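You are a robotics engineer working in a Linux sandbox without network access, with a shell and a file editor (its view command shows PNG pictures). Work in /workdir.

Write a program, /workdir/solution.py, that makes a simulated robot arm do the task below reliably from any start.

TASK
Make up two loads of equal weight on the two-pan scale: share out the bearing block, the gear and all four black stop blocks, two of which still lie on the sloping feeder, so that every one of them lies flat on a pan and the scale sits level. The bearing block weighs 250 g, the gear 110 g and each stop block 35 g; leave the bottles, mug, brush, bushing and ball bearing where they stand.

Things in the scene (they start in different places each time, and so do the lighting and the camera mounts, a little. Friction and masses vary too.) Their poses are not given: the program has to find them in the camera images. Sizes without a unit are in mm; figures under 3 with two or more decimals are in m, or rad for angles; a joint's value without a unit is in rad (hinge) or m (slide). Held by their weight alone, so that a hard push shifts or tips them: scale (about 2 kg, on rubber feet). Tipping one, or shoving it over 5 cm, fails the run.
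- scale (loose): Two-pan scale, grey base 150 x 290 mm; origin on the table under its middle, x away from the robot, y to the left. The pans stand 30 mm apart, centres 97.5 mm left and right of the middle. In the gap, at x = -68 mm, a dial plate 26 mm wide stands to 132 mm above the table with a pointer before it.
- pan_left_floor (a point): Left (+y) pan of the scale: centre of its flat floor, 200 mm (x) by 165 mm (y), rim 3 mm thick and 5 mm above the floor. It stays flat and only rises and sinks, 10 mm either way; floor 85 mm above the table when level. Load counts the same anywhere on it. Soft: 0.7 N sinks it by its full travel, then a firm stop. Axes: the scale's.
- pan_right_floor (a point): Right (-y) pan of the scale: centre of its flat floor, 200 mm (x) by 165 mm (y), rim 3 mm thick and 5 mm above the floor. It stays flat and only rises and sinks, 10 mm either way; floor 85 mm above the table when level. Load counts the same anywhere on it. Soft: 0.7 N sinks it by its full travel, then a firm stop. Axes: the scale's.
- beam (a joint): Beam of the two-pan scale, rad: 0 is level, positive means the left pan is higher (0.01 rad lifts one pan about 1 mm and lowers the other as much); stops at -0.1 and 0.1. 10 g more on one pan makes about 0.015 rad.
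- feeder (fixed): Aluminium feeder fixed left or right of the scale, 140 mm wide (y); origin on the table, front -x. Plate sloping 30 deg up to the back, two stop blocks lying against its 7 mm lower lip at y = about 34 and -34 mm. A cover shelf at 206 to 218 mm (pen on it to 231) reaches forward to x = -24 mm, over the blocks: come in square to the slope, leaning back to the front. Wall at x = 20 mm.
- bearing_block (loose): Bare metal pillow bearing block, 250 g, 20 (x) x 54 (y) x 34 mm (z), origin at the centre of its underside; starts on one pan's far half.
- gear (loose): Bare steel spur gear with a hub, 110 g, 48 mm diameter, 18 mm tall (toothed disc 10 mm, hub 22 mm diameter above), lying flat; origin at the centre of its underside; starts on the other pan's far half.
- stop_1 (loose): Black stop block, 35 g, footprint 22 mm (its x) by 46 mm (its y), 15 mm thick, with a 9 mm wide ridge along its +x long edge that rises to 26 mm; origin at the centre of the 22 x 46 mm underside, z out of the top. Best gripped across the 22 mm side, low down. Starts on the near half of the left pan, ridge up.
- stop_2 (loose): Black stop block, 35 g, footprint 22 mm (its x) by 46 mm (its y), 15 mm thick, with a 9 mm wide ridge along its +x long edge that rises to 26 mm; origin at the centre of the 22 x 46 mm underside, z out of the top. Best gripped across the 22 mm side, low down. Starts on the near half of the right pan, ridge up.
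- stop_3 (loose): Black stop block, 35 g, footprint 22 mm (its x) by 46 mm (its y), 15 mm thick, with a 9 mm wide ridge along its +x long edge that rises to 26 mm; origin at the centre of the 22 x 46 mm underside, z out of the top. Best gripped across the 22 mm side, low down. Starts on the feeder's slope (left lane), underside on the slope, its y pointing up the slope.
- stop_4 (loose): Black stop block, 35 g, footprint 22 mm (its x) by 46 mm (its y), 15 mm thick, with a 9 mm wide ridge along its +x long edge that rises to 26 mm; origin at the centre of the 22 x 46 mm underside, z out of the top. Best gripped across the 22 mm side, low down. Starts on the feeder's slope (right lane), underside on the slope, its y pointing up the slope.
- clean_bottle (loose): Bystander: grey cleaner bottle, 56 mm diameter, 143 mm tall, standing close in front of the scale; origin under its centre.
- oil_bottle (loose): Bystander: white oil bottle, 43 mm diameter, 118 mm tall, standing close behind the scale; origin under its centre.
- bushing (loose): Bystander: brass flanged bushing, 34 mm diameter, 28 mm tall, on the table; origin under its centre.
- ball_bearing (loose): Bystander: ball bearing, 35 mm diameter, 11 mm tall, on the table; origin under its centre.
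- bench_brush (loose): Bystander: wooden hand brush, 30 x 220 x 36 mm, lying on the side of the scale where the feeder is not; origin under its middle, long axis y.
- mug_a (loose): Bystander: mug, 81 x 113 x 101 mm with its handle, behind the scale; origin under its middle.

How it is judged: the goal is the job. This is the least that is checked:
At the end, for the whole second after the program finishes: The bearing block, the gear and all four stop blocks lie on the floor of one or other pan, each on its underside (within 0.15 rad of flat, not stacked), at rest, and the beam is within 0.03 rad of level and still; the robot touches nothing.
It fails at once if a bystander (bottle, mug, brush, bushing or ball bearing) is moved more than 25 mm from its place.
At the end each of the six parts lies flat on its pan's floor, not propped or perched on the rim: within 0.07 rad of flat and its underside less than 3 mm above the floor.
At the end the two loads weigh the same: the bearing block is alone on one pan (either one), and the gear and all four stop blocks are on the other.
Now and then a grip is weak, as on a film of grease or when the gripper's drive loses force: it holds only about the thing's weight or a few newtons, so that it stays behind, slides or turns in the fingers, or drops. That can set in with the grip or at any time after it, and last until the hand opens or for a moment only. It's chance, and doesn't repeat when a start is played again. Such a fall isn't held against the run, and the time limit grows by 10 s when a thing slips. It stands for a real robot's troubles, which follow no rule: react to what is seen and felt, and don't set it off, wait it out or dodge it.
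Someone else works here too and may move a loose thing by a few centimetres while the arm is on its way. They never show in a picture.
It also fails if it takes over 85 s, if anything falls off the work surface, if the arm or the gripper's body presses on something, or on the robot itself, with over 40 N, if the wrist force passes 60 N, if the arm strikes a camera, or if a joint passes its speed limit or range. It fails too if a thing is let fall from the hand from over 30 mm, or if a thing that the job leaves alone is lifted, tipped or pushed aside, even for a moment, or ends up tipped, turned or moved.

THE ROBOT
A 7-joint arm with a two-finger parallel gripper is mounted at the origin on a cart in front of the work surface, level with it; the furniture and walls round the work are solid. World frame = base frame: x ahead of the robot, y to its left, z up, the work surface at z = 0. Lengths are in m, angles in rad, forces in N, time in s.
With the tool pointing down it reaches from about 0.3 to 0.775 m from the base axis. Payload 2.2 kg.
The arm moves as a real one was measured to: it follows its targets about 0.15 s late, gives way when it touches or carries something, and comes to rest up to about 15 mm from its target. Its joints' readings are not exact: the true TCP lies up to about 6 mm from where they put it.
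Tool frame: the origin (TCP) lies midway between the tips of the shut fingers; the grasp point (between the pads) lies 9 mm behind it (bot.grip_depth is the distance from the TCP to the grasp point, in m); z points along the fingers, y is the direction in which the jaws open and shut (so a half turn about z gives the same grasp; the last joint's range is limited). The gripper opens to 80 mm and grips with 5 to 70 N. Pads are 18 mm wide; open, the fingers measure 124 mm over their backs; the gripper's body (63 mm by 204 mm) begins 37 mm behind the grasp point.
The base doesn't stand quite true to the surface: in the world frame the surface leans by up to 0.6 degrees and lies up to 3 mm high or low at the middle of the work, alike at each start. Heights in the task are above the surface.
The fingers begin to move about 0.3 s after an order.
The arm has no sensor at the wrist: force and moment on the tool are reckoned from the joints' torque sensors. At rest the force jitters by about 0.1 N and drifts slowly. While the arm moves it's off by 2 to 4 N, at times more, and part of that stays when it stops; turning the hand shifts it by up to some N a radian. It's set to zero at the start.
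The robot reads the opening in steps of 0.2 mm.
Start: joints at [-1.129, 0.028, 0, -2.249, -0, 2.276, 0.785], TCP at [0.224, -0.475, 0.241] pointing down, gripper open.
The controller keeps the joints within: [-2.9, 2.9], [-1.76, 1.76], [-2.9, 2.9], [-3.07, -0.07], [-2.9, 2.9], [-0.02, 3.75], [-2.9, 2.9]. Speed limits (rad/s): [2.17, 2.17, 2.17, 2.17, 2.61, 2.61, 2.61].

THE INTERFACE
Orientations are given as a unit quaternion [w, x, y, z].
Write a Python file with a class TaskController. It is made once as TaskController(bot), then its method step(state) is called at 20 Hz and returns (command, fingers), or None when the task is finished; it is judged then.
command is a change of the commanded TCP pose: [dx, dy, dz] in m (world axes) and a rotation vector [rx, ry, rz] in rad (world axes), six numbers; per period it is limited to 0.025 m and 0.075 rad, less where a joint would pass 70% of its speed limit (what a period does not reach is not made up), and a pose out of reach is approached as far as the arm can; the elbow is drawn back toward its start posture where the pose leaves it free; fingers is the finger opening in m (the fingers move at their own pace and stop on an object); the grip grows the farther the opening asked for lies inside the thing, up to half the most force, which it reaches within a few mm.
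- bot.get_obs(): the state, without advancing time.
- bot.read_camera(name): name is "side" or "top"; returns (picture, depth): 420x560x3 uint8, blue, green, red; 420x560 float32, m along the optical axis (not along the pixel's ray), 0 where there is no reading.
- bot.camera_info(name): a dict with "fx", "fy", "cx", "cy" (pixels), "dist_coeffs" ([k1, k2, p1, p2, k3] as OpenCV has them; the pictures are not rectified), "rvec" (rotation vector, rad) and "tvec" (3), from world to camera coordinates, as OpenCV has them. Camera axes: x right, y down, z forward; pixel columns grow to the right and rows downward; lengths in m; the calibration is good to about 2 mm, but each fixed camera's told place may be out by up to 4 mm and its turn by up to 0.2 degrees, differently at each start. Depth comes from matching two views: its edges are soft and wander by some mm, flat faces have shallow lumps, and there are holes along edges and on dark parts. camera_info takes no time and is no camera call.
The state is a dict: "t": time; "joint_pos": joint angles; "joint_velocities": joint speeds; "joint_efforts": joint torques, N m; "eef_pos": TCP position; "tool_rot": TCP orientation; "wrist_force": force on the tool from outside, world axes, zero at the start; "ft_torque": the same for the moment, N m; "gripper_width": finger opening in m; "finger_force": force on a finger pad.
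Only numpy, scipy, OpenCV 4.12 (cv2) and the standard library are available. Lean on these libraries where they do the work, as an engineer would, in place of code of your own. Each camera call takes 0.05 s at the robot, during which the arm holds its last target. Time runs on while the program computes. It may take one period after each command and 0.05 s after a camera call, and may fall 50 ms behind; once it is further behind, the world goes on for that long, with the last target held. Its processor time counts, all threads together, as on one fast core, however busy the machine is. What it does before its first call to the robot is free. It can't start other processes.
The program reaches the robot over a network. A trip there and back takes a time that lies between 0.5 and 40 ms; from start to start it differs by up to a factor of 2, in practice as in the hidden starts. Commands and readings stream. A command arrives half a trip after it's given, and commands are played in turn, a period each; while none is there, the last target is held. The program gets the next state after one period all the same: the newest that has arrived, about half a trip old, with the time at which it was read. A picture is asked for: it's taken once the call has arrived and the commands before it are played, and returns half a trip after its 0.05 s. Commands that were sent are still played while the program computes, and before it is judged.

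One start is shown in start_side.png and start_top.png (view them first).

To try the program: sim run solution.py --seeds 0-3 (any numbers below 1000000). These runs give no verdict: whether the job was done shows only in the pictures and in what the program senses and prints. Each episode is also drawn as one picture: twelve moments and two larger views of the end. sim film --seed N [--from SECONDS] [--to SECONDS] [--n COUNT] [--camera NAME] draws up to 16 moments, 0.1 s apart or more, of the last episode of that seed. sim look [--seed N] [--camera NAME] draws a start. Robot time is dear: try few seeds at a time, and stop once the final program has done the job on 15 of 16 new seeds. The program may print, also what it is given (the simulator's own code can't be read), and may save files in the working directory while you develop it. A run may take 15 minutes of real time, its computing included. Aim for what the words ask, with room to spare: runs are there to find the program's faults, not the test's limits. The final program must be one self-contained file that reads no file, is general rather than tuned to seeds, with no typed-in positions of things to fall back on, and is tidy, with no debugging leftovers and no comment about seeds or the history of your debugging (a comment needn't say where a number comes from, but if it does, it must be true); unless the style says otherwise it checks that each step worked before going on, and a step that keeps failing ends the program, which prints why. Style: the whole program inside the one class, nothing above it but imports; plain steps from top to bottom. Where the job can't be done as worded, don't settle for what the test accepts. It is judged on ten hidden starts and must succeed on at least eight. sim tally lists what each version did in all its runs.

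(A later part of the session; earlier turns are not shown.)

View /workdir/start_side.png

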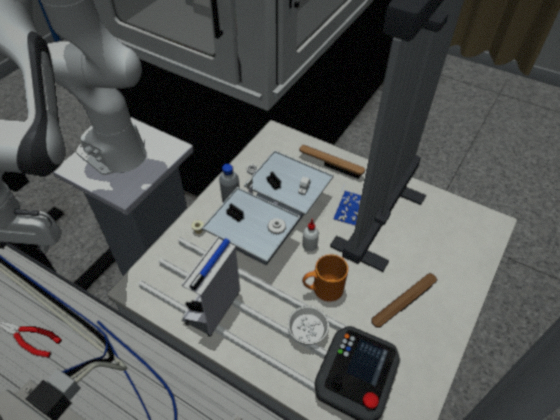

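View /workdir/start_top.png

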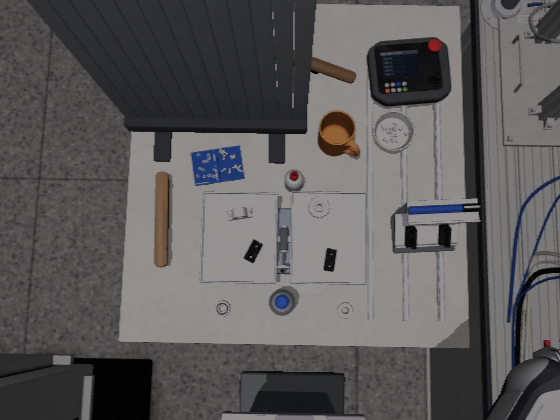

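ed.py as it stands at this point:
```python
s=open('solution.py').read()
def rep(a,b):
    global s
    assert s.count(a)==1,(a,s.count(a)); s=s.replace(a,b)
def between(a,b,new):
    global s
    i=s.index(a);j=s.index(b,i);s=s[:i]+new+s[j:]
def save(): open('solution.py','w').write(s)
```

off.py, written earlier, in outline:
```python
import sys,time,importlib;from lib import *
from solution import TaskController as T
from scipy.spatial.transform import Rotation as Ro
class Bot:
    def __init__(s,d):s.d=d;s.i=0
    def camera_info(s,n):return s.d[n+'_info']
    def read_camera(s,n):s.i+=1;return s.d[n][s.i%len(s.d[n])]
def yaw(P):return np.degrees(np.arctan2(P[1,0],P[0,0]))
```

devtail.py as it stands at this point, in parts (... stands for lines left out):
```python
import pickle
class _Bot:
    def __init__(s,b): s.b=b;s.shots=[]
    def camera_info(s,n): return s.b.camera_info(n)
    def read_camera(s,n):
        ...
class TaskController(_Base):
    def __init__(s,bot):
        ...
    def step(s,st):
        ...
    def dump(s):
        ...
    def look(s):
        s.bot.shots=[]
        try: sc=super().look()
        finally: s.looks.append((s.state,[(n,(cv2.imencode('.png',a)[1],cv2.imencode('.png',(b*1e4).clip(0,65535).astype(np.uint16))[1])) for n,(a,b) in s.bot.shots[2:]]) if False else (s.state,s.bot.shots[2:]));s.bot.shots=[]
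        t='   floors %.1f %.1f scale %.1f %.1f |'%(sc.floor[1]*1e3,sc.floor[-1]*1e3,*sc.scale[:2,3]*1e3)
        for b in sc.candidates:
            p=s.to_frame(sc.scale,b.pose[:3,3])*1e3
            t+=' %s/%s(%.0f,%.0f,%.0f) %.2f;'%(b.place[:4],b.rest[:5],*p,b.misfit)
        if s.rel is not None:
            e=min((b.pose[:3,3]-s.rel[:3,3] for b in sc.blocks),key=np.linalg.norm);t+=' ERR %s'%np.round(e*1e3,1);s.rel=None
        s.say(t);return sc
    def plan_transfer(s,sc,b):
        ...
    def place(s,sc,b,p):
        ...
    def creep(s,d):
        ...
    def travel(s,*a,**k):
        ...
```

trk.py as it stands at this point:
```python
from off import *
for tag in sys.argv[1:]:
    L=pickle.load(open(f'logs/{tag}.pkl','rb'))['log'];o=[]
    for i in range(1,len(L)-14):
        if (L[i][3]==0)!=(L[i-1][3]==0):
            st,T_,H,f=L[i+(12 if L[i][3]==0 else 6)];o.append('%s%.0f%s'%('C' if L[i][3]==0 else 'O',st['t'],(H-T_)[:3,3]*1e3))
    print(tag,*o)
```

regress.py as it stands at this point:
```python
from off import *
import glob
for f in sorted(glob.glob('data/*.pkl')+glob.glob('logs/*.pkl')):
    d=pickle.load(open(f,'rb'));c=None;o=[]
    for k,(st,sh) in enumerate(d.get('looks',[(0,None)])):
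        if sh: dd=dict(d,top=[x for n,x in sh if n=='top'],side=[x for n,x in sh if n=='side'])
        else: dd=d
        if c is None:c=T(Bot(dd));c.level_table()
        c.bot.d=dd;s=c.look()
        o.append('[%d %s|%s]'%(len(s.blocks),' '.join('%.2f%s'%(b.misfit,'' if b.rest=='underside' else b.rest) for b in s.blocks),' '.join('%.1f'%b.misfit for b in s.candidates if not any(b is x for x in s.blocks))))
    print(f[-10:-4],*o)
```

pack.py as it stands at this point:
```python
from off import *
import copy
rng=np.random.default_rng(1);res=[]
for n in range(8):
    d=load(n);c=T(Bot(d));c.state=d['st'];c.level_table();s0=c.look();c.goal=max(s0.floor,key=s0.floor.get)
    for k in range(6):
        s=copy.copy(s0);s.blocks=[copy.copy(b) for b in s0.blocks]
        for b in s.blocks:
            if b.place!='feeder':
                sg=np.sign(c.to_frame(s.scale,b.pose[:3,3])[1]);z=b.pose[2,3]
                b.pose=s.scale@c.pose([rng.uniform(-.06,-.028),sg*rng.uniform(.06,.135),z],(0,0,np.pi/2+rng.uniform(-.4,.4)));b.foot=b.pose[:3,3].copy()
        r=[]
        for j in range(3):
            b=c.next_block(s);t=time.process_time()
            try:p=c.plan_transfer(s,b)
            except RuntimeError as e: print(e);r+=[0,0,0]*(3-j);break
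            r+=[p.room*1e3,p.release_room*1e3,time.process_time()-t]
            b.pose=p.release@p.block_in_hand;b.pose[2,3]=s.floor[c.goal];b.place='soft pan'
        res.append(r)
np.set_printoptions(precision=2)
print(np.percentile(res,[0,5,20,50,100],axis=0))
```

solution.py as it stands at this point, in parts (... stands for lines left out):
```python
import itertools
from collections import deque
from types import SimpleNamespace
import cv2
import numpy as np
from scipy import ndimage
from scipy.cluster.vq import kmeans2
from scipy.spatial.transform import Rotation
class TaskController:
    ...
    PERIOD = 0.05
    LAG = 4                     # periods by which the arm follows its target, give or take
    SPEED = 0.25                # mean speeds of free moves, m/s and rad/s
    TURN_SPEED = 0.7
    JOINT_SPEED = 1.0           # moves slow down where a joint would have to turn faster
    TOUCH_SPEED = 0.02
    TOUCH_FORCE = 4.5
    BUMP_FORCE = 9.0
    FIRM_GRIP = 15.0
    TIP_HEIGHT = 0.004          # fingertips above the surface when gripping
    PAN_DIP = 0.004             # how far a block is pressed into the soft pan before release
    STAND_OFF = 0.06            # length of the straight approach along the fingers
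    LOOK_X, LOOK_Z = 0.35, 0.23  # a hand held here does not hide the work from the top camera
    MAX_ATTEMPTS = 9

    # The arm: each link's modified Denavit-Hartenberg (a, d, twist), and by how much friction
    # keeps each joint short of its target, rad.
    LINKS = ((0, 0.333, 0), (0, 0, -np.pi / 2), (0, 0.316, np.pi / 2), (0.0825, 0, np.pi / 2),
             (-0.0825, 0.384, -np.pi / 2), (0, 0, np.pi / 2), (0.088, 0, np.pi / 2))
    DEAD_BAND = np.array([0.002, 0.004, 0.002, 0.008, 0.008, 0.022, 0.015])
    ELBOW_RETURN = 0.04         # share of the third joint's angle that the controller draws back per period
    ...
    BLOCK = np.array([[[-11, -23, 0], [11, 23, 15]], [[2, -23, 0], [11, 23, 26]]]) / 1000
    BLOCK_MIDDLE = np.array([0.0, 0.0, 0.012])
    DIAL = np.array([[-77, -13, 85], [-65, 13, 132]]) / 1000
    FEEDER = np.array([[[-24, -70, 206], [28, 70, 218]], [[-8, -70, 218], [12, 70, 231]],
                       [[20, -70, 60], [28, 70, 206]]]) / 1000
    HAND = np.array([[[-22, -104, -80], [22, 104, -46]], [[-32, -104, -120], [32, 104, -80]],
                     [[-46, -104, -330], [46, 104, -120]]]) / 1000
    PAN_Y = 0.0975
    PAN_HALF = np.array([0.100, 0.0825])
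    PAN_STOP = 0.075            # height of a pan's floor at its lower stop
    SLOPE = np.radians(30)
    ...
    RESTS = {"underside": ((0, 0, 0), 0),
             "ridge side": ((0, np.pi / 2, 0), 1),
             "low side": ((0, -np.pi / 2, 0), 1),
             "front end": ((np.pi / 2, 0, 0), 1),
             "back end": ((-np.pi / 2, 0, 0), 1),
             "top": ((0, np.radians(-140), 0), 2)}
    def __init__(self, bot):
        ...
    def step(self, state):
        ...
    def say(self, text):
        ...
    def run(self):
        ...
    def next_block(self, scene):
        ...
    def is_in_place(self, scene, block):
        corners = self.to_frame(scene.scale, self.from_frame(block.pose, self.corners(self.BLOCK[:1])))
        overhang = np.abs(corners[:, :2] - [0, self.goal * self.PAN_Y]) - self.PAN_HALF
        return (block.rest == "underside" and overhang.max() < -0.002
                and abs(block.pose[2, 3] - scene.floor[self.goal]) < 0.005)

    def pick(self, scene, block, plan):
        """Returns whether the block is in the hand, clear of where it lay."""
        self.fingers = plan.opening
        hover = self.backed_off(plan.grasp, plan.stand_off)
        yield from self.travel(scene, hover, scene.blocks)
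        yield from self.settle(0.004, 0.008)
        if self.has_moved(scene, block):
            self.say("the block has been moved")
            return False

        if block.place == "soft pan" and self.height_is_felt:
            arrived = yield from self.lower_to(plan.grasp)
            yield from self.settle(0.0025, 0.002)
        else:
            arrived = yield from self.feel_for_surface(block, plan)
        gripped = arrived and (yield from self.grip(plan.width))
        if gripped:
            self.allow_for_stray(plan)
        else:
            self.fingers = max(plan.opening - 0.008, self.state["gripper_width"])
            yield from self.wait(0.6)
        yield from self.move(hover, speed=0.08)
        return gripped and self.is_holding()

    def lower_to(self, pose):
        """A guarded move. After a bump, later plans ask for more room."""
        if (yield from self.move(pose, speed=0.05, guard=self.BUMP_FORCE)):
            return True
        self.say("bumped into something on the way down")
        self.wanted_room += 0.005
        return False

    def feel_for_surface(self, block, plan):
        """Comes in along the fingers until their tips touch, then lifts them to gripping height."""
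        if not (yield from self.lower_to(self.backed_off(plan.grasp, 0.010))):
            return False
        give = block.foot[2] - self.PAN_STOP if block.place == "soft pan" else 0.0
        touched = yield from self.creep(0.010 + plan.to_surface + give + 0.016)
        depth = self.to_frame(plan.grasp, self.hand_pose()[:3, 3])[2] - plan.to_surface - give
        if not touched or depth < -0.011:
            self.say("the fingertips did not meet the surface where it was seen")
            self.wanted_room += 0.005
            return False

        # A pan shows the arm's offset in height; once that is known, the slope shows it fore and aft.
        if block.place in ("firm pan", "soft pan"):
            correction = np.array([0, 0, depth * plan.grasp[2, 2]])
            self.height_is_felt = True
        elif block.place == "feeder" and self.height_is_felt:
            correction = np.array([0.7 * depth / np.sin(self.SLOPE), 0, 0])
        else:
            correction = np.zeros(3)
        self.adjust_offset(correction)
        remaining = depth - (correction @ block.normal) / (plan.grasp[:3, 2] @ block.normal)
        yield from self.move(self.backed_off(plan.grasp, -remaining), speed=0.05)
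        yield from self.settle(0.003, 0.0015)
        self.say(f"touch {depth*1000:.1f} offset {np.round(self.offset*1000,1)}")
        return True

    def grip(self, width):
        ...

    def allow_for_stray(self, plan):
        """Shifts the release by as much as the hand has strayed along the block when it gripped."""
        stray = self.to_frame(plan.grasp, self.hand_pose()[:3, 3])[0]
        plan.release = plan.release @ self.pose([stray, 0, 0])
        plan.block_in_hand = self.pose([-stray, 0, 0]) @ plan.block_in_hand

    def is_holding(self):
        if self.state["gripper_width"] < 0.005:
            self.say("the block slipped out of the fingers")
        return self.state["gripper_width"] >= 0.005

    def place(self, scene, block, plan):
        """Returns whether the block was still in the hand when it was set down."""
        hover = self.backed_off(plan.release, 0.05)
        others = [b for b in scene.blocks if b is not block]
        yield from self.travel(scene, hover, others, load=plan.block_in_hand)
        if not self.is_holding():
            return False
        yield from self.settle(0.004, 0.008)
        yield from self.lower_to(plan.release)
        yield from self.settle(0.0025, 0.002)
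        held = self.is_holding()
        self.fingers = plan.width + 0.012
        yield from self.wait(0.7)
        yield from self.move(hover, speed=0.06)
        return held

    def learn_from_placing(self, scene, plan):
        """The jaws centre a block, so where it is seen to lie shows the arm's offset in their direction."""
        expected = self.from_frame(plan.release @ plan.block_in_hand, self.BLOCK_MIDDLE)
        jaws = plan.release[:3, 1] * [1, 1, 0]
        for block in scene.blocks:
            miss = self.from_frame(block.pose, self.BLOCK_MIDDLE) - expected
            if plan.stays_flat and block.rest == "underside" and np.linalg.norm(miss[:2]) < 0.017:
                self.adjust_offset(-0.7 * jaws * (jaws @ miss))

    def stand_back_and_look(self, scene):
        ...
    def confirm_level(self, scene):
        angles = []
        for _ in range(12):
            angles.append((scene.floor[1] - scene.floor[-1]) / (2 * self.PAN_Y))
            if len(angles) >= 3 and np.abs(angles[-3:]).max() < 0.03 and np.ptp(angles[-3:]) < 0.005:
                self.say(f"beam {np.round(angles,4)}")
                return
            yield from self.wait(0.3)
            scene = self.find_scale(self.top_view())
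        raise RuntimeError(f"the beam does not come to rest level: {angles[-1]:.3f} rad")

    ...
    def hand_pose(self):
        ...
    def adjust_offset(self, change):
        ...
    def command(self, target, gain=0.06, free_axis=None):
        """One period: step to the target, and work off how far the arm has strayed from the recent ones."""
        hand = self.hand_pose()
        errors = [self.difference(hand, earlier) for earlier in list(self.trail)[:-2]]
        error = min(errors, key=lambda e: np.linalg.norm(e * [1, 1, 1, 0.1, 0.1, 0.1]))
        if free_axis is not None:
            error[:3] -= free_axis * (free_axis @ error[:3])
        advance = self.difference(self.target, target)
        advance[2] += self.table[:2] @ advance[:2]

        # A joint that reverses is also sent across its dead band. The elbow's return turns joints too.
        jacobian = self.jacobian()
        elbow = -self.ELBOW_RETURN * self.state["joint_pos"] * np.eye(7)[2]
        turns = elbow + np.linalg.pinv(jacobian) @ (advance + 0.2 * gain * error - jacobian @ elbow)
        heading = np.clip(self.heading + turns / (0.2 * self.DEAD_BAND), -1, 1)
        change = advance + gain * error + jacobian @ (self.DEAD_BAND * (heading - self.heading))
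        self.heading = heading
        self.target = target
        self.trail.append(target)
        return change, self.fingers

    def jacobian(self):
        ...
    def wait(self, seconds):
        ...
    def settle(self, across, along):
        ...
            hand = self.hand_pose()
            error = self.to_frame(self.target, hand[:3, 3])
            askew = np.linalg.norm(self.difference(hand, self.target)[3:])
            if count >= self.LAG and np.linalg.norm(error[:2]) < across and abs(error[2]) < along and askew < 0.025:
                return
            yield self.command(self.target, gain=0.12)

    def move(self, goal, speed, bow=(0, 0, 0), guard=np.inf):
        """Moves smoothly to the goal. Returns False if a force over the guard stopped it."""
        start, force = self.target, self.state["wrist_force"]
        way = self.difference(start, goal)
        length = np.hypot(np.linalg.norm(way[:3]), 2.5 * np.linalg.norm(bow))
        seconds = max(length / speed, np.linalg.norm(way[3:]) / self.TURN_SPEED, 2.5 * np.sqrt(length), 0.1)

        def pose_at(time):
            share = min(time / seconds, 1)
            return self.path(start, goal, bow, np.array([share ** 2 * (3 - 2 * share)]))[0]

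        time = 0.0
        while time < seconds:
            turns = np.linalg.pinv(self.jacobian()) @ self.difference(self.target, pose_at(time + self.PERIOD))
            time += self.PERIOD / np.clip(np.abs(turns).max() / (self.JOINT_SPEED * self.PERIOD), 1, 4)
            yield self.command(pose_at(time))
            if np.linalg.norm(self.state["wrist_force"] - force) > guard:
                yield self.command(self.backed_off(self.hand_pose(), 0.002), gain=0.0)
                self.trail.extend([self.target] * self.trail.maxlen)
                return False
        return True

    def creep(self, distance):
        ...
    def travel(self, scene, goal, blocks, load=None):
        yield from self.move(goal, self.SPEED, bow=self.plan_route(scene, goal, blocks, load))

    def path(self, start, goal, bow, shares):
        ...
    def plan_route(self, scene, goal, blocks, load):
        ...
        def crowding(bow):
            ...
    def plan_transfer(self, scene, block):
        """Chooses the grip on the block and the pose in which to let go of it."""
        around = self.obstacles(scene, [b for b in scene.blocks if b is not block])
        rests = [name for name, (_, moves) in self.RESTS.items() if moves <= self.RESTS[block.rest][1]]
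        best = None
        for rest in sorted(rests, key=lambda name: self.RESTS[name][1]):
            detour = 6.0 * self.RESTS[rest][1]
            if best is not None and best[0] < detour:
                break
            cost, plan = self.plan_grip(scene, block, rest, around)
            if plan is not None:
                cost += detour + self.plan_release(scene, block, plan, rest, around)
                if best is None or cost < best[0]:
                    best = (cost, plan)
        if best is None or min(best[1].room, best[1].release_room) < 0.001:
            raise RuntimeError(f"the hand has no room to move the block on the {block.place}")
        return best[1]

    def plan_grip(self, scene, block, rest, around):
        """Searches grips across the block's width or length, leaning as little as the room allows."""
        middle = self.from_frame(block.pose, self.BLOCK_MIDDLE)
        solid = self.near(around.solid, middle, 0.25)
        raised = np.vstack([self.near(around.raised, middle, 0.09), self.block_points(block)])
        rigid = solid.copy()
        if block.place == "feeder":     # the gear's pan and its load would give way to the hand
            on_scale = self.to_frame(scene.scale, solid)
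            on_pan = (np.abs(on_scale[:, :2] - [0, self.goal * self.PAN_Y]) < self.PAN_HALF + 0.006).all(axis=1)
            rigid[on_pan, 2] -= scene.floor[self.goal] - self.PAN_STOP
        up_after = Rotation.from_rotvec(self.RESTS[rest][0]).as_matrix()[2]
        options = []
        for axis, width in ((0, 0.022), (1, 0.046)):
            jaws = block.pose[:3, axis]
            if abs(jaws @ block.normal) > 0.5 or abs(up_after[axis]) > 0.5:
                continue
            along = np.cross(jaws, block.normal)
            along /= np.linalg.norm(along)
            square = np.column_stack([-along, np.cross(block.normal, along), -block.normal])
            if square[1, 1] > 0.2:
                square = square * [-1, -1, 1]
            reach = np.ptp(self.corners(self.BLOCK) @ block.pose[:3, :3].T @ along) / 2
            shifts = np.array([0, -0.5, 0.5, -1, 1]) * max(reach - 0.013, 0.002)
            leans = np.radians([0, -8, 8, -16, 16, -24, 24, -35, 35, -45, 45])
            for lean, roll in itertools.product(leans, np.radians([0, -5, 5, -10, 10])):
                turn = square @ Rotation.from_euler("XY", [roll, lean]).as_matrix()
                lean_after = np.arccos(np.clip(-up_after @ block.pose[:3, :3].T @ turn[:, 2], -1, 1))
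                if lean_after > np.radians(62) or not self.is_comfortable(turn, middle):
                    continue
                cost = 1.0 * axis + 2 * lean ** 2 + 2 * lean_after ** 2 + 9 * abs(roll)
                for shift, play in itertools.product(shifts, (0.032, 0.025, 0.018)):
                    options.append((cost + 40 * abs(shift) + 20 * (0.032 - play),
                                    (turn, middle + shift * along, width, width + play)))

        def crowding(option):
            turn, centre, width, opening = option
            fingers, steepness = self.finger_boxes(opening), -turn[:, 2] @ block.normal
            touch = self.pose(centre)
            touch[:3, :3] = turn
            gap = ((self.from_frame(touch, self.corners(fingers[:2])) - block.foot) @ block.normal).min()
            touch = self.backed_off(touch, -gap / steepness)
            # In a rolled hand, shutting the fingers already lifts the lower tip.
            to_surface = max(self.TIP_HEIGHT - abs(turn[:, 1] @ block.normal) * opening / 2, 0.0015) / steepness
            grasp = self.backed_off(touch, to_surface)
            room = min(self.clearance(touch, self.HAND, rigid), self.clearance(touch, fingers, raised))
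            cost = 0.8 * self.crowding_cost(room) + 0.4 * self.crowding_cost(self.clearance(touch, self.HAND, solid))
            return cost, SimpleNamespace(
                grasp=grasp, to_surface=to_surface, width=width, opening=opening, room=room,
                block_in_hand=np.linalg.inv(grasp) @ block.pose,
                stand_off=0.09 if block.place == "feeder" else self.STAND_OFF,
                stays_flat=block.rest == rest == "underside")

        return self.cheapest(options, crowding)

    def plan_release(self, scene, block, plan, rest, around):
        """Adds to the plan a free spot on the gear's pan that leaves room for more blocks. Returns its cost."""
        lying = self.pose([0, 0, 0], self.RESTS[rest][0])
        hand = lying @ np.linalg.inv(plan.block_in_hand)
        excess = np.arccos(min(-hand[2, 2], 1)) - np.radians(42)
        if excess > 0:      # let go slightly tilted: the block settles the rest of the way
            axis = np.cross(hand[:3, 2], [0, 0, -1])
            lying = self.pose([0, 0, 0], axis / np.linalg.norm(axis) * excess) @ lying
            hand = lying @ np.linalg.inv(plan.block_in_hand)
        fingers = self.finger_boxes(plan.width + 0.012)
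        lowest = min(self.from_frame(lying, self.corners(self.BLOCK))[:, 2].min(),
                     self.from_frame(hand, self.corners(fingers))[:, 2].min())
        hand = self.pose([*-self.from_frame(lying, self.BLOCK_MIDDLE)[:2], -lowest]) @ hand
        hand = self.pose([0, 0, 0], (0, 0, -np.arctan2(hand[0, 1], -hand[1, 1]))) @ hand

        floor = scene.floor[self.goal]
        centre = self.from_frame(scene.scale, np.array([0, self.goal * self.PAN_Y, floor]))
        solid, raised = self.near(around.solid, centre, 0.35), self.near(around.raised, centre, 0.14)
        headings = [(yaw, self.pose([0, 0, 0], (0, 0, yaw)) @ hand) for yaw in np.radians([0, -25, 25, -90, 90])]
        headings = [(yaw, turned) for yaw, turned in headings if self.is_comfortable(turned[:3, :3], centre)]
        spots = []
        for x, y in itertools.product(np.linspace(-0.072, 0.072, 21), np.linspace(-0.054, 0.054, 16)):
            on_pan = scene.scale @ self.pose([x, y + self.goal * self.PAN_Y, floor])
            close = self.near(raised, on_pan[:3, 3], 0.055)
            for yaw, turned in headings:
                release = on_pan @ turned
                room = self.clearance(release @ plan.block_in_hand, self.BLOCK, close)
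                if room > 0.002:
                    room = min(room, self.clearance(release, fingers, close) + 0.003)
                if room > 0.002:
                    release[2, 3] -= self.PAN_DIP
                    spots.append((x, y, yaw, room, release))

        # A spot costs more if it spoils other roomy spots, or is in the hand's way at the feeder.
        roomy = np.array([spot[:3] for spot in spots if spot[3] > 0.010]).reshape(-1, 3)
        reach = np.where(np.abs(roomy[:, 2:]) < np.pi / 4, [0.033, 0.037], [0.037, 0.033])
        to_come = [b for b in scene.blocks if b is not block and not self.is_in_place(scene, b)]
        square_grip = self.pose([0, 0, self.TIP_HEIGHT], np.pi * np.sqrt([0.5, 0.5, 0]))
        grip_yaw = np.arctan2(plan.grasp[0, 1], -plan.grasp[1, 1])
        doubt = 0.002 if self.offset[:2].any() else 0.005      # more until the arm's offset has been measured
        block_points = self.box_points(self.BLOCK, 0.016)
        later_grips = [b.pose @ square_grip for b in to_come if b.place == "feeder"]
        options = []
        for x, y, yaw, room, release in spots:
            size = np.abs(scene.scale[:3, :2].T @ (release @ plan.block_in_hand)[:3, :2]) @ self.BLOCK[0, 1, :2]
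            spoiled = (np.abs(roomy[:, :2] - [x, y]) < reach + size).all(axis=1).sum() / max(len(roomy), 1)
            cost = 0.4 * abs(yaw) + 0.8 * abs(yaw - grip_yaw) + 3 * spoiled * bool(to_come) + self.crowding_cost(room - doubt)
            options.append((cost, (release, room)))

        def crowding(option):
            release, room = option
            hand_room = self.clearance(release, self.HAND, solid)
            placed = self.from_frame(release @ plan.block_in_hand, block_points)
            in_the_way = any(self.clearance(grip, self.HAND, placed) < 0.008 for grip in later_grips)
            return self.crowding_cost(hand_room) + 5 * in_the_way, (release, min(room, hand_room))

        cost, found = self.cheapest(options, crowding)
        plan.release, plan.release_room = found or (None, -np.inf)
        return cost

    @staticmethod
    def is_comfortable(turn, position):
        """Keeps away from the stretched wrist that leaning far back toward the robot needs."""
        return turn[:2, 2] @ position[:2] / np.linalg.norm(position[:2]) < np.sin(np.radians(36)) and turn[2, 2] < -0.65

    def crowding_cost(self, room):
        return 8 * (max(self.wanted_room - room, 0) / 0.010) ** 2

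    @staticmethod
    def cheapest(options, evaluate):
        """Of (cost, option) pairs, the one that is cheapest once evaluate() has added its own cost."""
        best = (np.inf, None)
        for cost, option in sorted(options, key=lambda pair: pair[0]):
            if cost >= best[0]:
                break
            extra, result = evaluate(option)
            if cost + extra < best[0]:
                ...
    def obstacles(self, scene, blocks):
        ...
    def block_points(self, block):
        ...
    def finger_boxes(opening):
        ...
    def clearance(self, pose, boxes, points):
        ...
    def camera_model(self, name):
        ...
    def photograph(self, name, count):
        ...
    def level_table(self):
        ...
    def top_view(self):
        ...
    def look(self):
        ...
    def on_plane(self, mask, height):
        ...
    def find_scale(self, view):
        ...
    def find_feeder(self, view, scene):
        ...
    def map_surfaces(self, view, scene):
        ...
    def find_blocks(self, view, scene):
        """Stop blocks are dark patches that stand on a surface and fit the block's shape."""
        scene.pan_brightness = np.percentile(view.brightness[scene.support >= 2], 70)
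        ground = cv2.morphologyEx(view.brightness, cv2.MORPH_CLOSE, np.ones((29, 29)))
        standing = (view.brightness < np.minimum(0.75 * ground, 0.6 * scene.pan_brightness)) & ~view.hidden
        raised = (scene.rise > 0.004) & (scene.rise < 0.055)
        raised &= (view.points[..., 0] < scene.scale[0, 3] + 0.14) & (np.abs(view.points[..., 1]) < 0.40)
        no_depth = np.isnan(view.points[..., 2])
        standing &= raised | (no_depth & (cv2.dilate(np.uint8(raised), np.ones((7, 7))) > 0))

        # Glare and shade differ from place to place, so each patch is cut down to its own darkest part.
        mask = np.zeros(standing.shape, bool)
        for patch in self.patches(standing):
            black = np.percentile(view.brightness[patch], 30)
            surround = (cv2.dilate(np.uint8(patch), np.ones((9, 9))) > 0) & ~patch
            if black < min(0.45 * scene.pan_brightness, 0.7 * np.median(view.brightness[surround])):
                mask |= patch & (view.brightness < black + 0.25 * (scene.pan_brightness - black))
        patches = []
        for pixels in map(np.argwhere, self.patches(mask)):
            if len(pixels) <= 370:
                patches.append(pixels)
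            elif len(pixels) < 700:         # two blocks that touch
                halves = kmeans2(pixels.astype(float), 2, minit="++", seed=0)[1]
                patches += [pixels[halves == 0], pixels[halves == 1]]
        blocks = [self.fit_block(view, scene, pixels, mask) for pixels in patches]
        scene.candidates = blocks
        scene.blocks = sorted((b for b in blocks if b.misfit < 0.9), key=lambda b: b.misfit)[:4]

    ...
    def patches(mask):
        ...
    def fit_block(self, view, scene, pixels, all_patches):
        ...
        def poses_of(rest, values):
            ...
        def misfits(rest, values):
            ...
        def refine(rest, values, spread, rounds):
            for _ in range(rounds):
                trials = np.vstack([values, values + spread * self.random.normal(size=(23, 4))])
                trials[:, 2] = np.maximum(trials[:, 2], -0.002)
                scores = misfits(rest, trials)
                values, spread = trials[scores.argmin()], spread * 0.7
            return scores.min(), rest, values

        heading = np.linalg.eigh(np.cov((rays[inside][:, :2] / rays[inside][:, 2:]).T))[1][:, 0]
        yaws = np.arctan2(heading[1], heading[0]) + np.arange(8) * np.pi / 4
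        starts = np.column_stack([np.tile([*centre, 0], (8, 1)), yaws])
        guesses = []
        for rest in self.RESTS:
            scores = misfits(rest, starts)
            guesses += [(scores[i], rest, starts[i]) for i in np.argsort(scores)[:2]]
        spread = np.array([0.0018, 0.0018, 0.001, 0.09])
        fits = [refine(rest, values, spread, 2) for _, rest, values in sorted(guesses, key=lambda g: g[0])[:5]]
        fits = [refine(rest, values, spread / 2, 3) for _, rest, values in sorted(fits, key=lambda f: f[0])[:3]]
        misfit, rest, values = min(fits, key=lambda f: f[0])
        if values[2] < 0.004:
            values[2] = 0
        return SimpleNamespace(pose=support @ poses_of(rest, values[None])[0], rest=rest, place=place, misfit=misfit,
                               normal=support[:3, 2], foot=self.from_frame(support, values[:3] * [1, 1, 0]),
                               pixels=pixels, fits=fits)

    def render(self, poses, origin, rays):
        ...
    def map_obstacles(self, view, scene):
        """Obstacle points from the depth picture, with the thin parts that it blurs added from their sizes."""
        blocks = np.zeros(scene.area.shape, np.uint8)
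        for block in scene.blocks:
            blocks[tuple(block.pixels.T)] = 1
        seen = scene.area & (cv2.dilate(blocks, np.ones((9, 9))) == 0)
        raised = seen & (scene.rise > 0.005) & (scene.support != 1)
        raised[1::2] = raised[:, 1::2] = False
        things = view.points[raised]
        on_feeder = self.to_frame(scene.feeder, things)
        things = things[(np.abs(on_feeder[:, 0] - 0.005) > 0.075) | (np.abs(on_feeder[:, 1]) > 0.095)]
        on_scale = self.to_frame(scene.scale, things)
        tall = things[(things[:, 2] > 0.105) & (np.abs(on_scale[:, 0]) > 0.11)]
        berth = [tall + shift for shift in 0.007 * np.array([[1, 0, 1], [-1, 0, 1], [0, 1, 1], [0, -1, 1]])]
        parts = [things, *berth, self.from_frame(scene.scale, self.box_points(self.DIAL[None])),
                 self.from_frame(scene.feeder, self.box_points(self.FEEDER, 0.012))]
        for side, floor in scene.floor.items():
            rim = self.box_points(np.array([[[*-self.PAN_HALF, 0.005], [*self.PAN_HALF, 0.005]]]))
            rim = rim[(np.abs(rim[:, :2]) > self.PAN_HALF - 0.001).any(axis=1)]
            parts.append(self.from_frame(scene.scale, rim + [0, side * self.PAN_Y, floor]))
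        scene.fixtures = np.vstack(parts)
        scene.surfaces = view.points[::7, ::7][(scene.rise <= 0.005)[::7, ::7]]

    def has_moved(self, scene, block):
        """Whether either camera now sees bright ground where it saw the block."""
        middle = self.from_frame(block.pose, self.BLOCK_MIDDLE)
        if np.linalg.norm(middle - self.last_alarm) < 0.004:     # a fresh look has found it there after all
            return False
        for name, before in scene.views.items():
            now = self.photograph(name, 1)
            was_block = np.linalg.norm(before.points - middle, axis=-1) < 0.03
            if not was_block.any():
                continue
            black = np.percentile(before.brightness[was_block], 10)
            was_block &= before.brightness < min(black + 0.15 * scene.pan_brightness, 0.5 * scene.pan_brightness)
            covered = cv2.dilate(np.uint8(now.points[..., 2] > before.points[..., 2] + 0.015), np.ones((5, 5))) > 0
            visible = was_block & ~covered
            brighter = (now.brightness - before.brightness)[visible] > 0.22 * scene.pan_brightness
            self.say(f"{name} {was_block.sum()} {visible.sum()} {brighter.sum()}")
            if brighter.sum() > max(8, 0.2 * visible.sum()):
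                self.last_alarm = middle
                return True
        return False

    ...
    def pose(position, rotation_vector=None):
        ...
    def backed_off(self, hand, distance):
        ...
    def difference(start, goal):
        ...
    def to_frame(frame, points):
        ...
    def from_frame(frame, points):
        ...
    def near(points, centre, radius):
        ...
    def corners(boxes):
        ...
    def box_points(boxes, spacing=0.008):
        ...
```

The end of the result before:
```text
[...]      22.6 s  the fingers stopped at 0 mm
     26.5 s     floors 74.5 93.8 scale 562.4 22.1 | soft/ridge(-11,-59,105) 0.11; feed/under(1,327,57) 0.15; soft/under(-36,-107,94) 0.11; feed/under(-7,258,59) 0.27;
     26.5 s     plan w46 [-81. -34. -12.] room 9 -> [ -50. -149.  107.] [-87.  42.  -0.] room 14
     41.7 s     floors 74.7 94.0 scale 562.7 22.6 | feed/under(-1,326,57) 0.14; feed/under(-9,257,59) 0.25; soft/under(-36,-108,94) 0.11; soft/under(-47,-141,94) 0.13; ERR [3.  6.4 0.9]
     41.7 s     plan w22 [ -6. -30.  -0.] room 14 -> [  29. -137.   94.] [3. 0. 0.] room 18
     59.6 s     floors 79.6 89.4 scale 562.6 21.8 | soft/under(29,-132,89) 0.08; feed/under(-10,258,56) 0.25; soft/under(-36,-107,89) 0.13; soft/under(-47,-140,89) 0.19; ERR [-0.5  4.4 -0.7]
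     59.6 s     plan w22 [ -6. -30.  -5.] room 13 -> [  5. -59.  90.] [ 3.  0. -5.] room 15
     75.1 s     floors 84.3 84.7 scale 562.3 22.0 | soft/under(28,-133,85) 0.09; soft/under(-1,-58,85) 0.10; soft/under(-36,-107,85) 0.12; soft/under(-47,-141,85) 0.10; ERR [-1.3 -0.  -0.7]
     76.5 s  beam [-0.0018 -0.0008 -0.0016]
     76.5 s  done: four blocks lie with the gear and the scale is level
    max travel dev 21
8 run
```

```bash
cd /workdir; python3 - <<'E'
from ed import *
# drop awareness and force safety
rep('''            yield self.command(pose_at(time))
''','''            yield self.command(pose_at(time))
            if carrying and not self.is_holding():
                return False
''')
rep('''guard=np.inf):
        """Moves smoothly to the goal. Returns False if a force over the guard stopped it."""''','''guard=np.inf, carrying=False):
        """Moves smoothly to the goal. Returns False if a force over the guard, or a lost block, stopped it."""''')
rep('''        yield from self.move(goal, self.SPEED, bow=self.plan_route(scene, goal, blocks, load))''','''        bow = self.plan_route(scene, goal, blocks, load)
        arrived = yield from self.move(goal, self.SPEED, bow, guard=self.CRASH_FORCE, carrying=load is not None)
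        if not arrived and (load is None or self.is_holding()):
            raise RuntimeError("the arm ran into something on its way")''')
rep("    FIRM_GRIP =","    CRASH_FORCE = 20.0\n    FIRM_GRIP =")
rep('''        if free_axis is not None:''','''        if np.linalg.norm(self.state["wrist_force"]) > self.BUMP_FORCE:      # never push to get there
            error[:] = 0
        if free_axis is not None:''')
between("    def is_holding","    def learn_from",'''    def is_holding(self):
        return self.state["gripper_width"] > 0.005

    def place(self, scene, block, plan):
        """Returns whether the block was still in the hand when it was set down."""
        hover = self.backed_off(plan.release, 0.05)
        others = [b for b in scene.blocks if b is not block]
        yield from self.travel(scene, hover, others, load=plan.block_in_hand)
        yield from self.settle(0.004, 0.008)
        if not self.is_holding():
            self.say("the block slipped out of the fingers on the way")
            return False
        yield from self.lower_to(plan.release, carrying=True)
        yield from self.settle(0.0025, 0.002)
        held = self.is_holding()
        if held:
            self.fingers = plan.width + 0.012
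            yield from self.wait(0.7)
        else:
            self.say("the block slipped out of the fingers over the pan")
        yield from self.move(hover, speed=0.06)
        return held

''')
between("    def lower_to","    def feel_for_surface",'''    def lower_to(self, pose, carrying=False):
        """A guarded move. After a bump, later plans ask for more room."""
        arrived = yield from self.move(pose, speed=0.05, guard=self.BUMP_FORCE, carrying=carrying)
        if not arrived and self.is_holding():
            self.say("bumped into something on the way down")
            self.wanted_room += 0.005
        return arrived

''')
rep("        if not arrived and self.is_holding():\n            self.say(\"bumped","        if not arrived and (not carrying or self.is_holding()):\n            self.say(\"bumped")
rep('''        return gripped and self.is_holding()
''','''        if gripped and not self.is_holding():
            self.say("the block slipped out of the fingers as it was lifted")
            return False
        return gripped
''')
# grips
rep("Searches grips across the block's width or length,","Searches grips across the block's width, length or height,")
rep("((0, 0.022), (1, 0.046))","enumerate((0.022, 0.046, 0.026))")
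rep("max(reach - 0.013, 0.002)","max(reach - 0.013, 0.008)")
rep("itertools.product(leans, np.radians([0, -5, 5, -10, 10])):","itertools.product(leans, rolls):")
rep("            for lean, roll in","            rolls = np.radians([0, -5, 5, -10, 10] if axis == 0 else [0, -4, 4])\n            for lean, roll in")
rep("(turn, middle + shift * along, width, width + play)","(turn, middle + shift * along, axis, width, width + play)")
rep("turn, centre, width, opening = option","turn, centre, axis, width, opening = option")
rep("            return cost, SimpleNamespace(","            cost += 8 * max(0.6 - self.pad_cover(np.linalg.inv(block.pose) @ grasp, axis), 0)\n            return cost, SimpleNamespace(")
rep("    def plan_release(",'''    def pad_cover(self, hand_in_block, axis):
        """The share of a finger pad that faces the block, for jaws shutting along one of the block's axes."""
        pad = np.array([[x, 0, z] for x in np.linspace(-0.008, 0.008, 5) for z in np.linspace(-0.017, -0.001, 5)])
        pad = np.delete(self.from_frame(hand_in_block, pad), axis, axis=1)[:, None]
        faces = np.delete(self.BLOCK, axis, axis=2)
        return ((pad > faces[:, 0]) & (pad < faces[:, 1])).all(axis=2).any(axis=1).mean()

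    def plan_release(''')
rep("        doubt = 0.002 if self.offset[:2].any() else 0.005      # more until the arm's offset has been measured\n","")
rep('''            cost = 0.4 * abs(yaw) + 0.8''','''            # The block lands less surely before the arm's offset is measured, and after a turn of the hand.
            doubt = (0.002 if self.offset[:2].any() else 0.005) + 0.003 * abs(np.sin(yaw - grip_yaw))
            cost = 0.4 * abs(yaw) + 0.8''')
rep('''        scene.candidates = blocks
        scene.blocks = sorted((b for b in blocks if b.misfit < 0.9), key=lambda b: b.misfit)[:4]''','''        blocks = [b for b in blocks if b.misfit < (0.4 if b.place == "table" else 0.9)]     # the table has look-alikes
        scene.blocks = sorted(blocks, key=lambda b: b.misfit)[:4]''')
rep("pixels=pixels, fits=fits)","pixels=pixels)")
rep('''        self.say(f"touch {depth*1000:.1f} offset {np.round(self.offset*1000,1)}")
''','')
rep('''            self.say(f"{name} {was_block.sum()} {visible.sum()} {brighter.sum()}")
''','')
rep('''                self.say(f"beam {np.round(angles,4)}")
''','')
save()
s=open('devtail.py').read().replace("sc.candidates","sc.blocks")
s+='''    def adjust_offset(s,c):
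        super().adjust_offset(c);s.say('   offset %s'%np.round(s.offset*1e3,1))
'''
s=s.replace("or F>7)","or F>9.5)")
open('devtail.py','w').write(s)
E
sed -i 's/s\.candidates/s.blocks/' regress.py v7.py
cat > lift.py <<'E'
import re;src=open('solution.py').read().replace("if values[2] < 0.004:","LIFT.append((place,rest,values[2]))\n        if values[2] < 0.004:").replace("np.maximum(trials[:, 2], -0.002)","trials[:,2]")
import solution;solution.LIFT=[];exec(src,solution.__dict__)
exec(open('regress.py').read().replace("    print(f","    if 0:print(f"))
print(np.percentile([l[2]*1e3 for l in solution.LIFT if 'pan' in l[0] and l[1]=='underside'],[0,1,10,50,90,99,100]))
E
export OMP_NUM_THREADS=1 OPENBLAS_NUM_THREADS=1; python3 lift.py; python3 pack.py
cat > s34.py <<'E'
from off import *
for tag,k in(('242919',-1),('087415',2),('087415',3),('087415',5),('124360',1)):
    d=pickle.load(open(f'logs/{tag}.pkl','rb'));c=None
    for st,sh in (d['looks'][0],d['looks'][k]):
        dd=dict(d,top=[x for n,x in sh if n=='top'],side=[x for n,x in sh if n=='side'])
        if c is None:c=T(Bot(dd));c.level_table()
        c.bot.d=dd;s=c.look()
    c.goal=max(s.floor,key=s.floor.get);b=c.next_block(s);print(tag,b.place,b.rest,b.pose[:3,1],end=' ');t=time.process_time()
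    try:p=c.plan_transfer(s,b);print(p.width,eul(p.grasp),p.room,eul(p.release),p.release_room,c.pad_cover(np.linalg.inv(p.block_in_hand),[.022,.046,.026].index(p.width)),time.process_time()-t)
    except RuntimeError as e:print(e,time.process_time()-t)
E
python3 s34.py
```

```text
[-4.5 -3.  -2.4 -0.9  0.4  1.3  2. ]
[[ 9.    9.39  0.05 11.5   7.18  0.04 10.92  3.    0.05]
 [ 9.92 12.25  0.06 11.5   8.14  0.04 10.92  4.    0.05]
 [11.32 13.27  0.06 11.66  9.15  0.05 11.16  5.39  0.06]
 [12.86 16.19  0.09 12.5  12.37  0.05 13.74  8.86  0.07]
 [16.   24.7   0.34 14.53 18.97  0.08 15.17 17.9   0.36]]
242919 table low side [1. 0. 0.] the hand has no room to move the block on the table 0.46797681
087415 table top [-0.6 -0.8  0. ] 0.046 [-36.9 -34.9   4.9] 0.007351774317867771 [ 93.3 -34.9   4.9] 0.00967268113227354 0.6 0.25288275699999985
087415 soft pan top [-0.3 -1.   0. ] 0.046 [-16.4 -16.   -4.2] 0.004230004579871054 [-17.9 -16.   -4.2] 0.008602800679418265 0.48 0.29714126399999974
087415 soft pan low side [-1. -0.  0.] 0.046 [-91.9  34.9  -4.9] 0.005219300398764615 [-84.1 -42.   -0. ] 0.013812756963640878 0.68 0.520827621
124360 soft pan ridge side [-1.   0.3  0. ] 0.046 [78.2 44.9  5.6] 0.00711038815928336 [ 93. -42.   0.] 0.015704060769438713 0.0 0.655428551
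```

```bash
cd /workdir; python3 - <<'E'
from ed import *
rep("if values[2] < 0.004:","if values[2] < 0.003:      # no more than the depth's noise")
rep("abs(block.pose[2, 3] - scene.floor[self.goal]) < 0.005","abs(block.pose[2, 3] - scene.floor[self.goal]) < 0.003")
rep("(turn, middle + shift * along, axis, width, width + play)","(turn, unrolled, middle + shift * along, axis, width, width + play)")
rep("turn, centre, axis, width, opening = option","turn, unrolled, centre, axis, width, opening = option")
rep("                lean_after = np.arccos(np.clip(-up_after @ block.pose[:3, :3].T @ turn[:, 2], -1, 1))","                unrolled = square @ Rotation.from_euler(\"Y\", lean).as_matrix()\n                lean_after = np.arccos(np.clip(-up_after @ block.pose[:3, :3].T @ unrolled[:, 2], -1, 1))")
rep('''            room = min(self.clearance(touch, self.HAND, rigid)''','''
            # The pads turn the block square to themselves as they shut.
            block_in_hand = np.eye(4)
            block_in_hand[:3, :3] = unrolled.T @ block.pose[:3, :3]
            block_in_hand[:3, 3] = self.to_frame(grasp, middle) - block_in_hand[:3, :3] @ self.BLOCK_MIDDLE
            cover = self.pad_cover(np.linalg.inv(block_in_hand), axis)
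            if cover < 0.35:
                return np.inf, None
            room = min(self.clearance(touch, self.HAND, rigid)''')
rep("            cost += 8 * max(0.6 - self.pad_cover(np.linalg.inv(block.pose) @ grasp, axis), 0)\n","            cost += 8 * max(0.6 - cover, 0)\n")
rep("block_in_hand=np.linalg.inv(grasp) @ block.pose,","block_in_hand=block_in_hand,")
rep("3 * spoiled","6 * spoiled")
save()
E
export OMP_NUM_THREADS=1 OPENBLAS_NUM_THREADS=1; python3 pack.py; python3 s34.py; sed -i 's/6 \* spoiled/10 * spoiled/' solution.py; python3 pack.py
```

```text
[[ 9.    9.58  0.05 11.5   7.18  0.04 10.92  3.5   0.06]
 [10.19 12.29  0.06 11.5   8.05  0.05 10.92  3.77  0.06]
 [11.32 14.3   0.07 11.66  9.15  0.05 11.16  5.58  0.06]
 [12.86 16.41  0.1  12.5  12.35  0.06 13.74  8.71  0.07]
 [16.   24.7   0.35 14.53 18.97  0.08 15.17 17.26  0.38]]
242919 table low side [1. 0. 0.] the hand has no room to move the block on the table 0.47716283400000004
087415 table top [-0.6 -0.8  0. ] 0.046 [-36.9 -34.9   4.9] 0.007351774317867771 [ 96.1 -35.    0. ] 0.009672681132273563 0.56 0.24861634499999985
087415 soft pan top [-0.3 -1.   0. ] 0.046 [-16.4 -16.   -4.2] 0.004230004579871054 [-19.1 -16.    0. ] 0.008602800679418356 0.48 0.28671061100000017
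087415 soft pan low side [-1. -0.  0.] 0.046 [-91.9  34.9  -4.9] 0.005219300398764615 [-84.1 -42.   -0. ] 0.015082603120553288 0.68 0.5183269900000003
124360 soft pan ridge side [-1.   0.3  0. ] 0.026 [-14.   23.9   4.4] 0.008173616243850709 [ 3. 24. -0.] 0.020946451313803276 0.72 0.6233100399999998
[[ 9.    7.18  0.06 11.5   8.04  0.05 10.92  3.5   0.06]
 [10.19  9.03  0.07 11.5   8.67  0.05 10.92  3.5   0.06]
 [11.32 10.7   0.08 11.66  9.72  0.06 11.16  6.59  0.07]
 [12.86 14.76  0.11 12.5  15.85  0.06 13.74 10.69  0.08]
 [16.   19.62  0.36 14.53 18.97  0.09 15.17 18.19  0.4 ]]
```

```bash
cd /workdir; python3 - <<'E'
s=open('pack.py').read()
s=s.replace("res=[]","res=[];ims=[]").replace("        r=[]\n","        r=[];pl=[]\n").replace("            r+=[p.room","            pl.append(p);r+=[p.room").replace("        res.append(r)","""        res.append(r)
        if min(r[1::3])<7:
            im=np.full((330,300,3),255,np.uint8);px=lambda P:np.int32(np.c_[150-(c.to_frame(s.scale,P)[:,1]-c.goal*.0975)*1300,165-c.to_frame(s.scale,P)[:,0]*1300])
            for q in px(c.obstacles(s,s.blocks).raised):cv2.circle(im,tuple(map(int,q)),1,(0,0,0))
            for j,p in enumerate(pl):
                cv2.putText(im,'%d:%.0f'%(j,p.release_room*1e3),tuple(map(int,px(p.release[None,:3,3])[0])),0,.5,(0,0,255),2)
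                for bx in c.finger_boxes(p.width+.012)[2:4]:cv2.polylines(im,[cv2.convexHull(px(c.from_frame(p.release,c.corners(bx[None]))))],1,(255,0,0))
            ims.append(im)""")
s+="\nwhile len(ims)%6:ims.append(ims[0]*0)\ncv2.imwrite('pics/a.png',np.vstack([np.hstack(ims[i:i+6]) for i in range(0,len(ims),6)]))"
open('pack.py','w').write(s)
E
python3 pack.py
```

View /workdir/pics/a.png

```text
[[ 9.    7.18  0.06 11.5   8.04  0.05 10.92  3.5   0.06]
 [10.19  9.03  0.06 11.5   8.67  0.05 10.92  3.5   0.06]
 [11.32 10.7   0.07 11.66  9.72  0.05 11.16  6.59  0.06]
 [12.86 14.76  0.1  12.5  15.85  0.06 13.74 10.69  0.08]
 [16.   19.62  0.35 14.53 18.97  0.09 15.17 18.19  0.41]]
```

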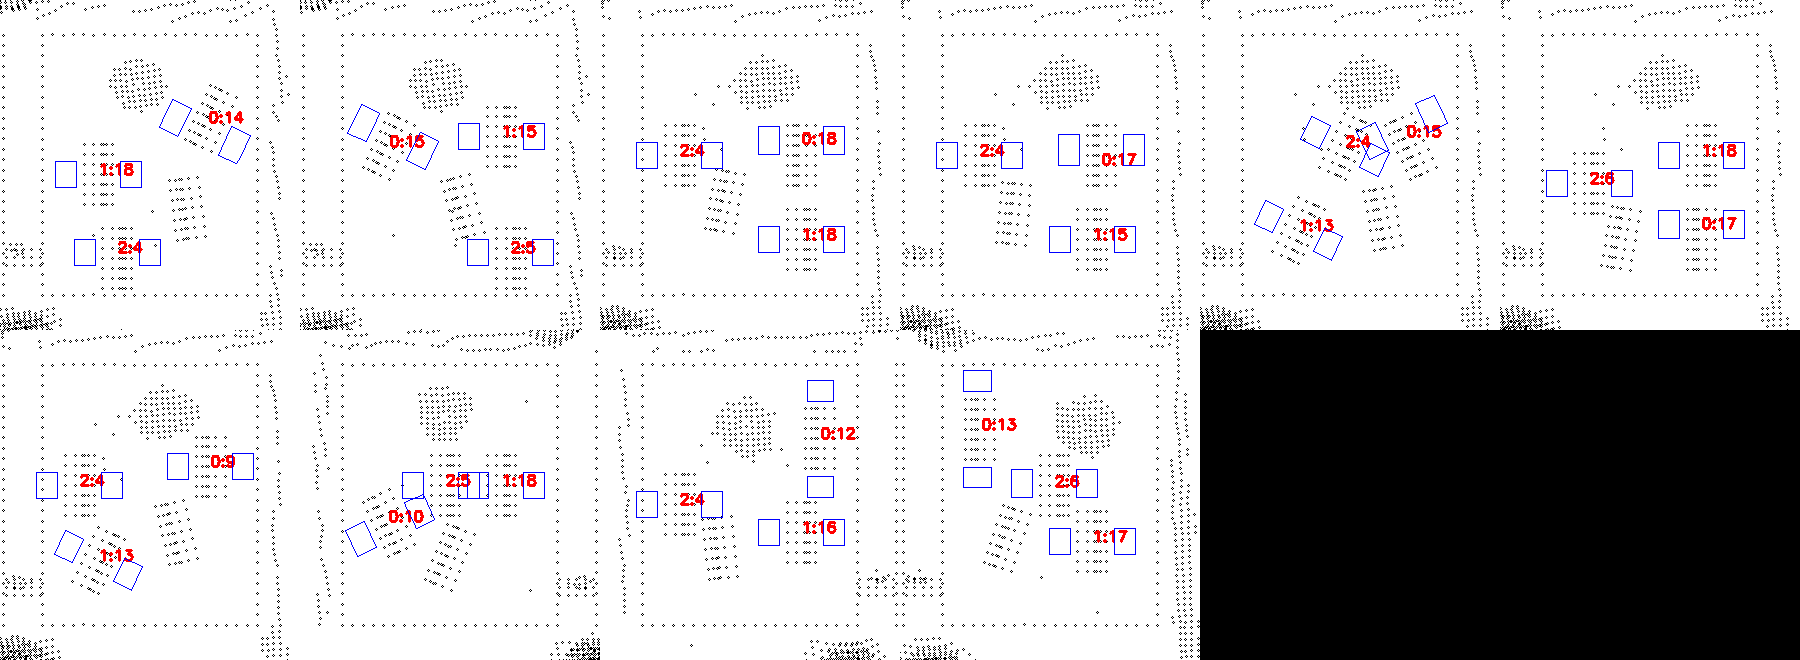

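```bash
cd /workdir; python3 - <<'E'
from ed import *
rep("        raised[1::2] = raised[:, 1::2] = False\n","        raised = cv2.morphologyEx(np.uint8(raised), cv2.MORPH_OPEN, np.ones((3, 3))) > 0\n        raised[1::2] = raised[:, 1::2] = False\n")
between("    def plan_release(","    @staticmethod\n    def is_comfortable",'''    def plan_release(self, scene, block, plan, rest, around):
        """Adds to the plan the spot on the gear's pan at which to let go. Returns its cost."""
        spots = self.free_spots(scene, plan, rest, around)
        roomy = [spot for spot in spots if spot.room > 0.010]
        places = np.array([spot.place for spot in roomy]).reshape(-1, 2)
        needs = np.array([spot.size + (0.022 - 0.012 * (spot.size > 0.018)) for spot in roomy]).reshape(-1, 2)
        to_come = [b for b in scene.blocks if b is not block and not self.is_in_place(scene, b)]
        square_grip = self.pose([0, 0, self.TIP_HEIGHT], np.pi * np.sqrt([0.5, 0.5, 0]))
        feeder_grips = [b.pose @ square_grip for b in to_come if b.place == "feeder"]
        grip_yaw = np.arctan2(plan.grasp[0, 1], -plan.grasp[1, 1])
        block_points = self.box_points(self.BLOCK, 0.016)

        options = []
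        for spot in spots:
            # The block lands less surely before the arm's offset is measured, and after a turn of the hand.
            turn = abs(spot.yaw - grip_yaw)
            doubt = (0.002 if self.offset[:2].any() else 0.005) + 0.003 * abs(np.sin(turn))
            cost = self.crowding_cost(spot.room - doubt) + 0.4 * abs(spot.yaw) + 0.8 * turn
            if to_come and roomy:       # the share of the other roomy spots that this one would spoil
                cost += 6 * (np.abs(places - spot.place) < needs + spot.size).all(axis=1).mean()
            options.append((cost, spot))

        def hindrance(spot):
            placed = self.from_frame(spot.release @ plan.block_in_hand, block_points)
            return 5 * any(self.clearance(grip, self.HAND, placed) < 0.008 for grip in feeder_grips), spot

        cost, spot = self.cheapest(options, hindrance)
        if spot is not None:
            plan.release, plan.release_room = spot.release, spot.room
        return cost

    def free_spots(self, scene, plan, rest, around):
        """All hand poses over the gear's pan in which the block, the fingers and the hand are clear."""
        fingers = self.finger_boxes(plan.width + self.RELEASE_PLAY)
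        hand = self.setting_down_pose(plan, rest, fingers)
        pan = scene.scale @ self.pose([0, self.goal * self.PAN_Y, scene.floor[self.goal]])
        headings = [(yaw, self.pose([0, 0, 0], (0, 0, yaw)) @ hand) for yaw in np.radians([0, -25, 25, -90, 90])]
        headings = [(yaw, turned) for yaw, turned in headings if self.is_comfortable(turned[:3, :3], pan[:3, 3])]
        raised = self.near(around.raised, pan[:3, 3], 0.14)
        high = self.near(around.solid[around.solid[:, 2] > pan[2, 3] - 0.01], pan[:3, 3], 0.35)
        spots = []
        for x, y in itertools.product(np.linspace(-0.072, 0.072, 21), np.linspace(-0.054, 0.054, 16)):
            on_pan = pan @ self.pose([x, y, 0])
            close = self.near(raised, on_pan[:3, 3], 0.06)
            for yaw, turned in headings:
                release = on_pan @ turned
                room = self.clearance(release @ plan.block_in_hand, self.BLOCK, close)
                if room > 0.002:
                    room = min(room, self.clearance(release, fingers, close) + 0.003)
                release[2, 3] -= self.PAN_DIP
                if room > 0.002:
                    room = min(room, self.clearance(release, self.HAND, high) + 0.002)
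                if room > 0.002:
                    size = np.abs((turned @ plan.block_in_hand)[:2, :3]) @ [0.011, 0.023, 0.013]
                    spots.append(SimpleNamespace(place=np.array([x, y]), yaw=yaw, size=size, room=room, release=release))
        return spots

    def setting_down_pose(self, plan, rest, fingers):
        """The hand's pose, jaws along y, that sets the block down at the origin in the wanted way."""
        lying = self.pose([0, 0, 0], self.RESTS[rest][0])
        hand = lying @ np.linalg.inv(plan.block_in_hand)
        excess = np.arccos(min(-hand[2, 2], 1)) - np.radians(42)
        if excess > 0:      # let go slightly tilted: the block settles the rest of the way
            axis = np.cross(hand[:3, 2], [0, 0, -1])
            lying = self.pose([0, 0, 0], axis / np.linalg.norm(axis) * excess) @ lying
            hand = lying @ np.linalg.inv(plan.block_in_hand)
        lowest = min(self.from_frame(lying, self.corners(self.BLOCK))[:, 2].min(),
                     self.from_frame(hand, self.corners(fingers))[:, 2].min())
        hand = self.pose([*-self.from_frame(lying, self.BLOCK_MIDDLE)[:2], -lowest]) @ hand
        return self.pose([0, 0, 0], (0, 0, -np.arctan2(hand[0, 1], -hand[1, 1]))) @ hand

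''')
rep("        needs = np.array([spot.size + (0.022 - 0.012 * (spot.size > 0.018)) for spot in roomy]).reshape(-1, 2)\n","        needs = np.array([np.maximum(spot.size + 0.010, 0.037) for spot in roomy]).reshape(-1, 2)\n")
rep("self.fingers = plan.width + 0.012","self.fingers = plan.width + self.RELEASE_PLAY")
rep("    STAND_OFF =","    RELEASE_PLAY = 0.012        # by how much the jaws open to let go\n    STAND_OFF =")
rep("        if best is None or min(best[1].room, best[1].release_room) < 0.001:","        if best is None:")
rep('''            if plan is not None:
                cost += detour + self.plan_release(scene, block, plan, rest, around)
                if best is None or cost < best[0]:
''','''            if plan is not None and plan.room > 0.001:
                cost += detour + self.plan_release(scene, block, plan, rest, around)
                if cost < (np.inf if best is None else best[0]):
''')
save()
E
export OMP_NUM_THREADS=1 OPENBLAS_NUM_THREADS=1; python3 pack.py; python3 s34.py
```

```text
[[ 9.    9.85  0.11 11.5   8.42  0.08 10.92  4.4   0.07]
 [10.19 12.41  0.12 11.5   9.44  0.09 10.92  5.16  0.08]
 [11.62 14.2   0.16 11.66 10.7   0.1  11.16  9.66  0.09]
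 [13.27 17.57  0.27 12.5  17.8   0.15 13.74 12.22  0.14]
 [16.   24.7   0.5  14.53 22.09  0.26 15.17 21.52  0.53]]
242919 table low side [1. 0. 0.] the hand has no room to move the block on the table 0.314010841
087415 table top [-0.6 -0.8  0. ] 0.046 [-32.3 -23.9  -4.4] 0.008513109552523455 [-83.9 -24.   -0. ] 0.011222876000040436 0.36 0.25119785699999997
087415 soft pan top [-0.3 -1.   0. ] 0.046 [-16.4 -16.   -4.2] 0.004230004579871054 [-84.1 -16.   -0. ] 0.012689468683499783 0.48 0.32940305699999994
087415 soft pan low side [-1. -0.  0.] 0.046 [-91.9  34.9  -4.9] 0.005219300398764615 [-84.1 -42.   -0. ] 0.012239208726366187 0.68 0.6200446390000001
124360 soft pan ridge side [-1.   0.3  0. ] 0.046 [74.2 -8.   0. ] 0.007465003975069906 [93. -8.  0.] 0.01910871677414669 0.68 0.8817144679999998
```

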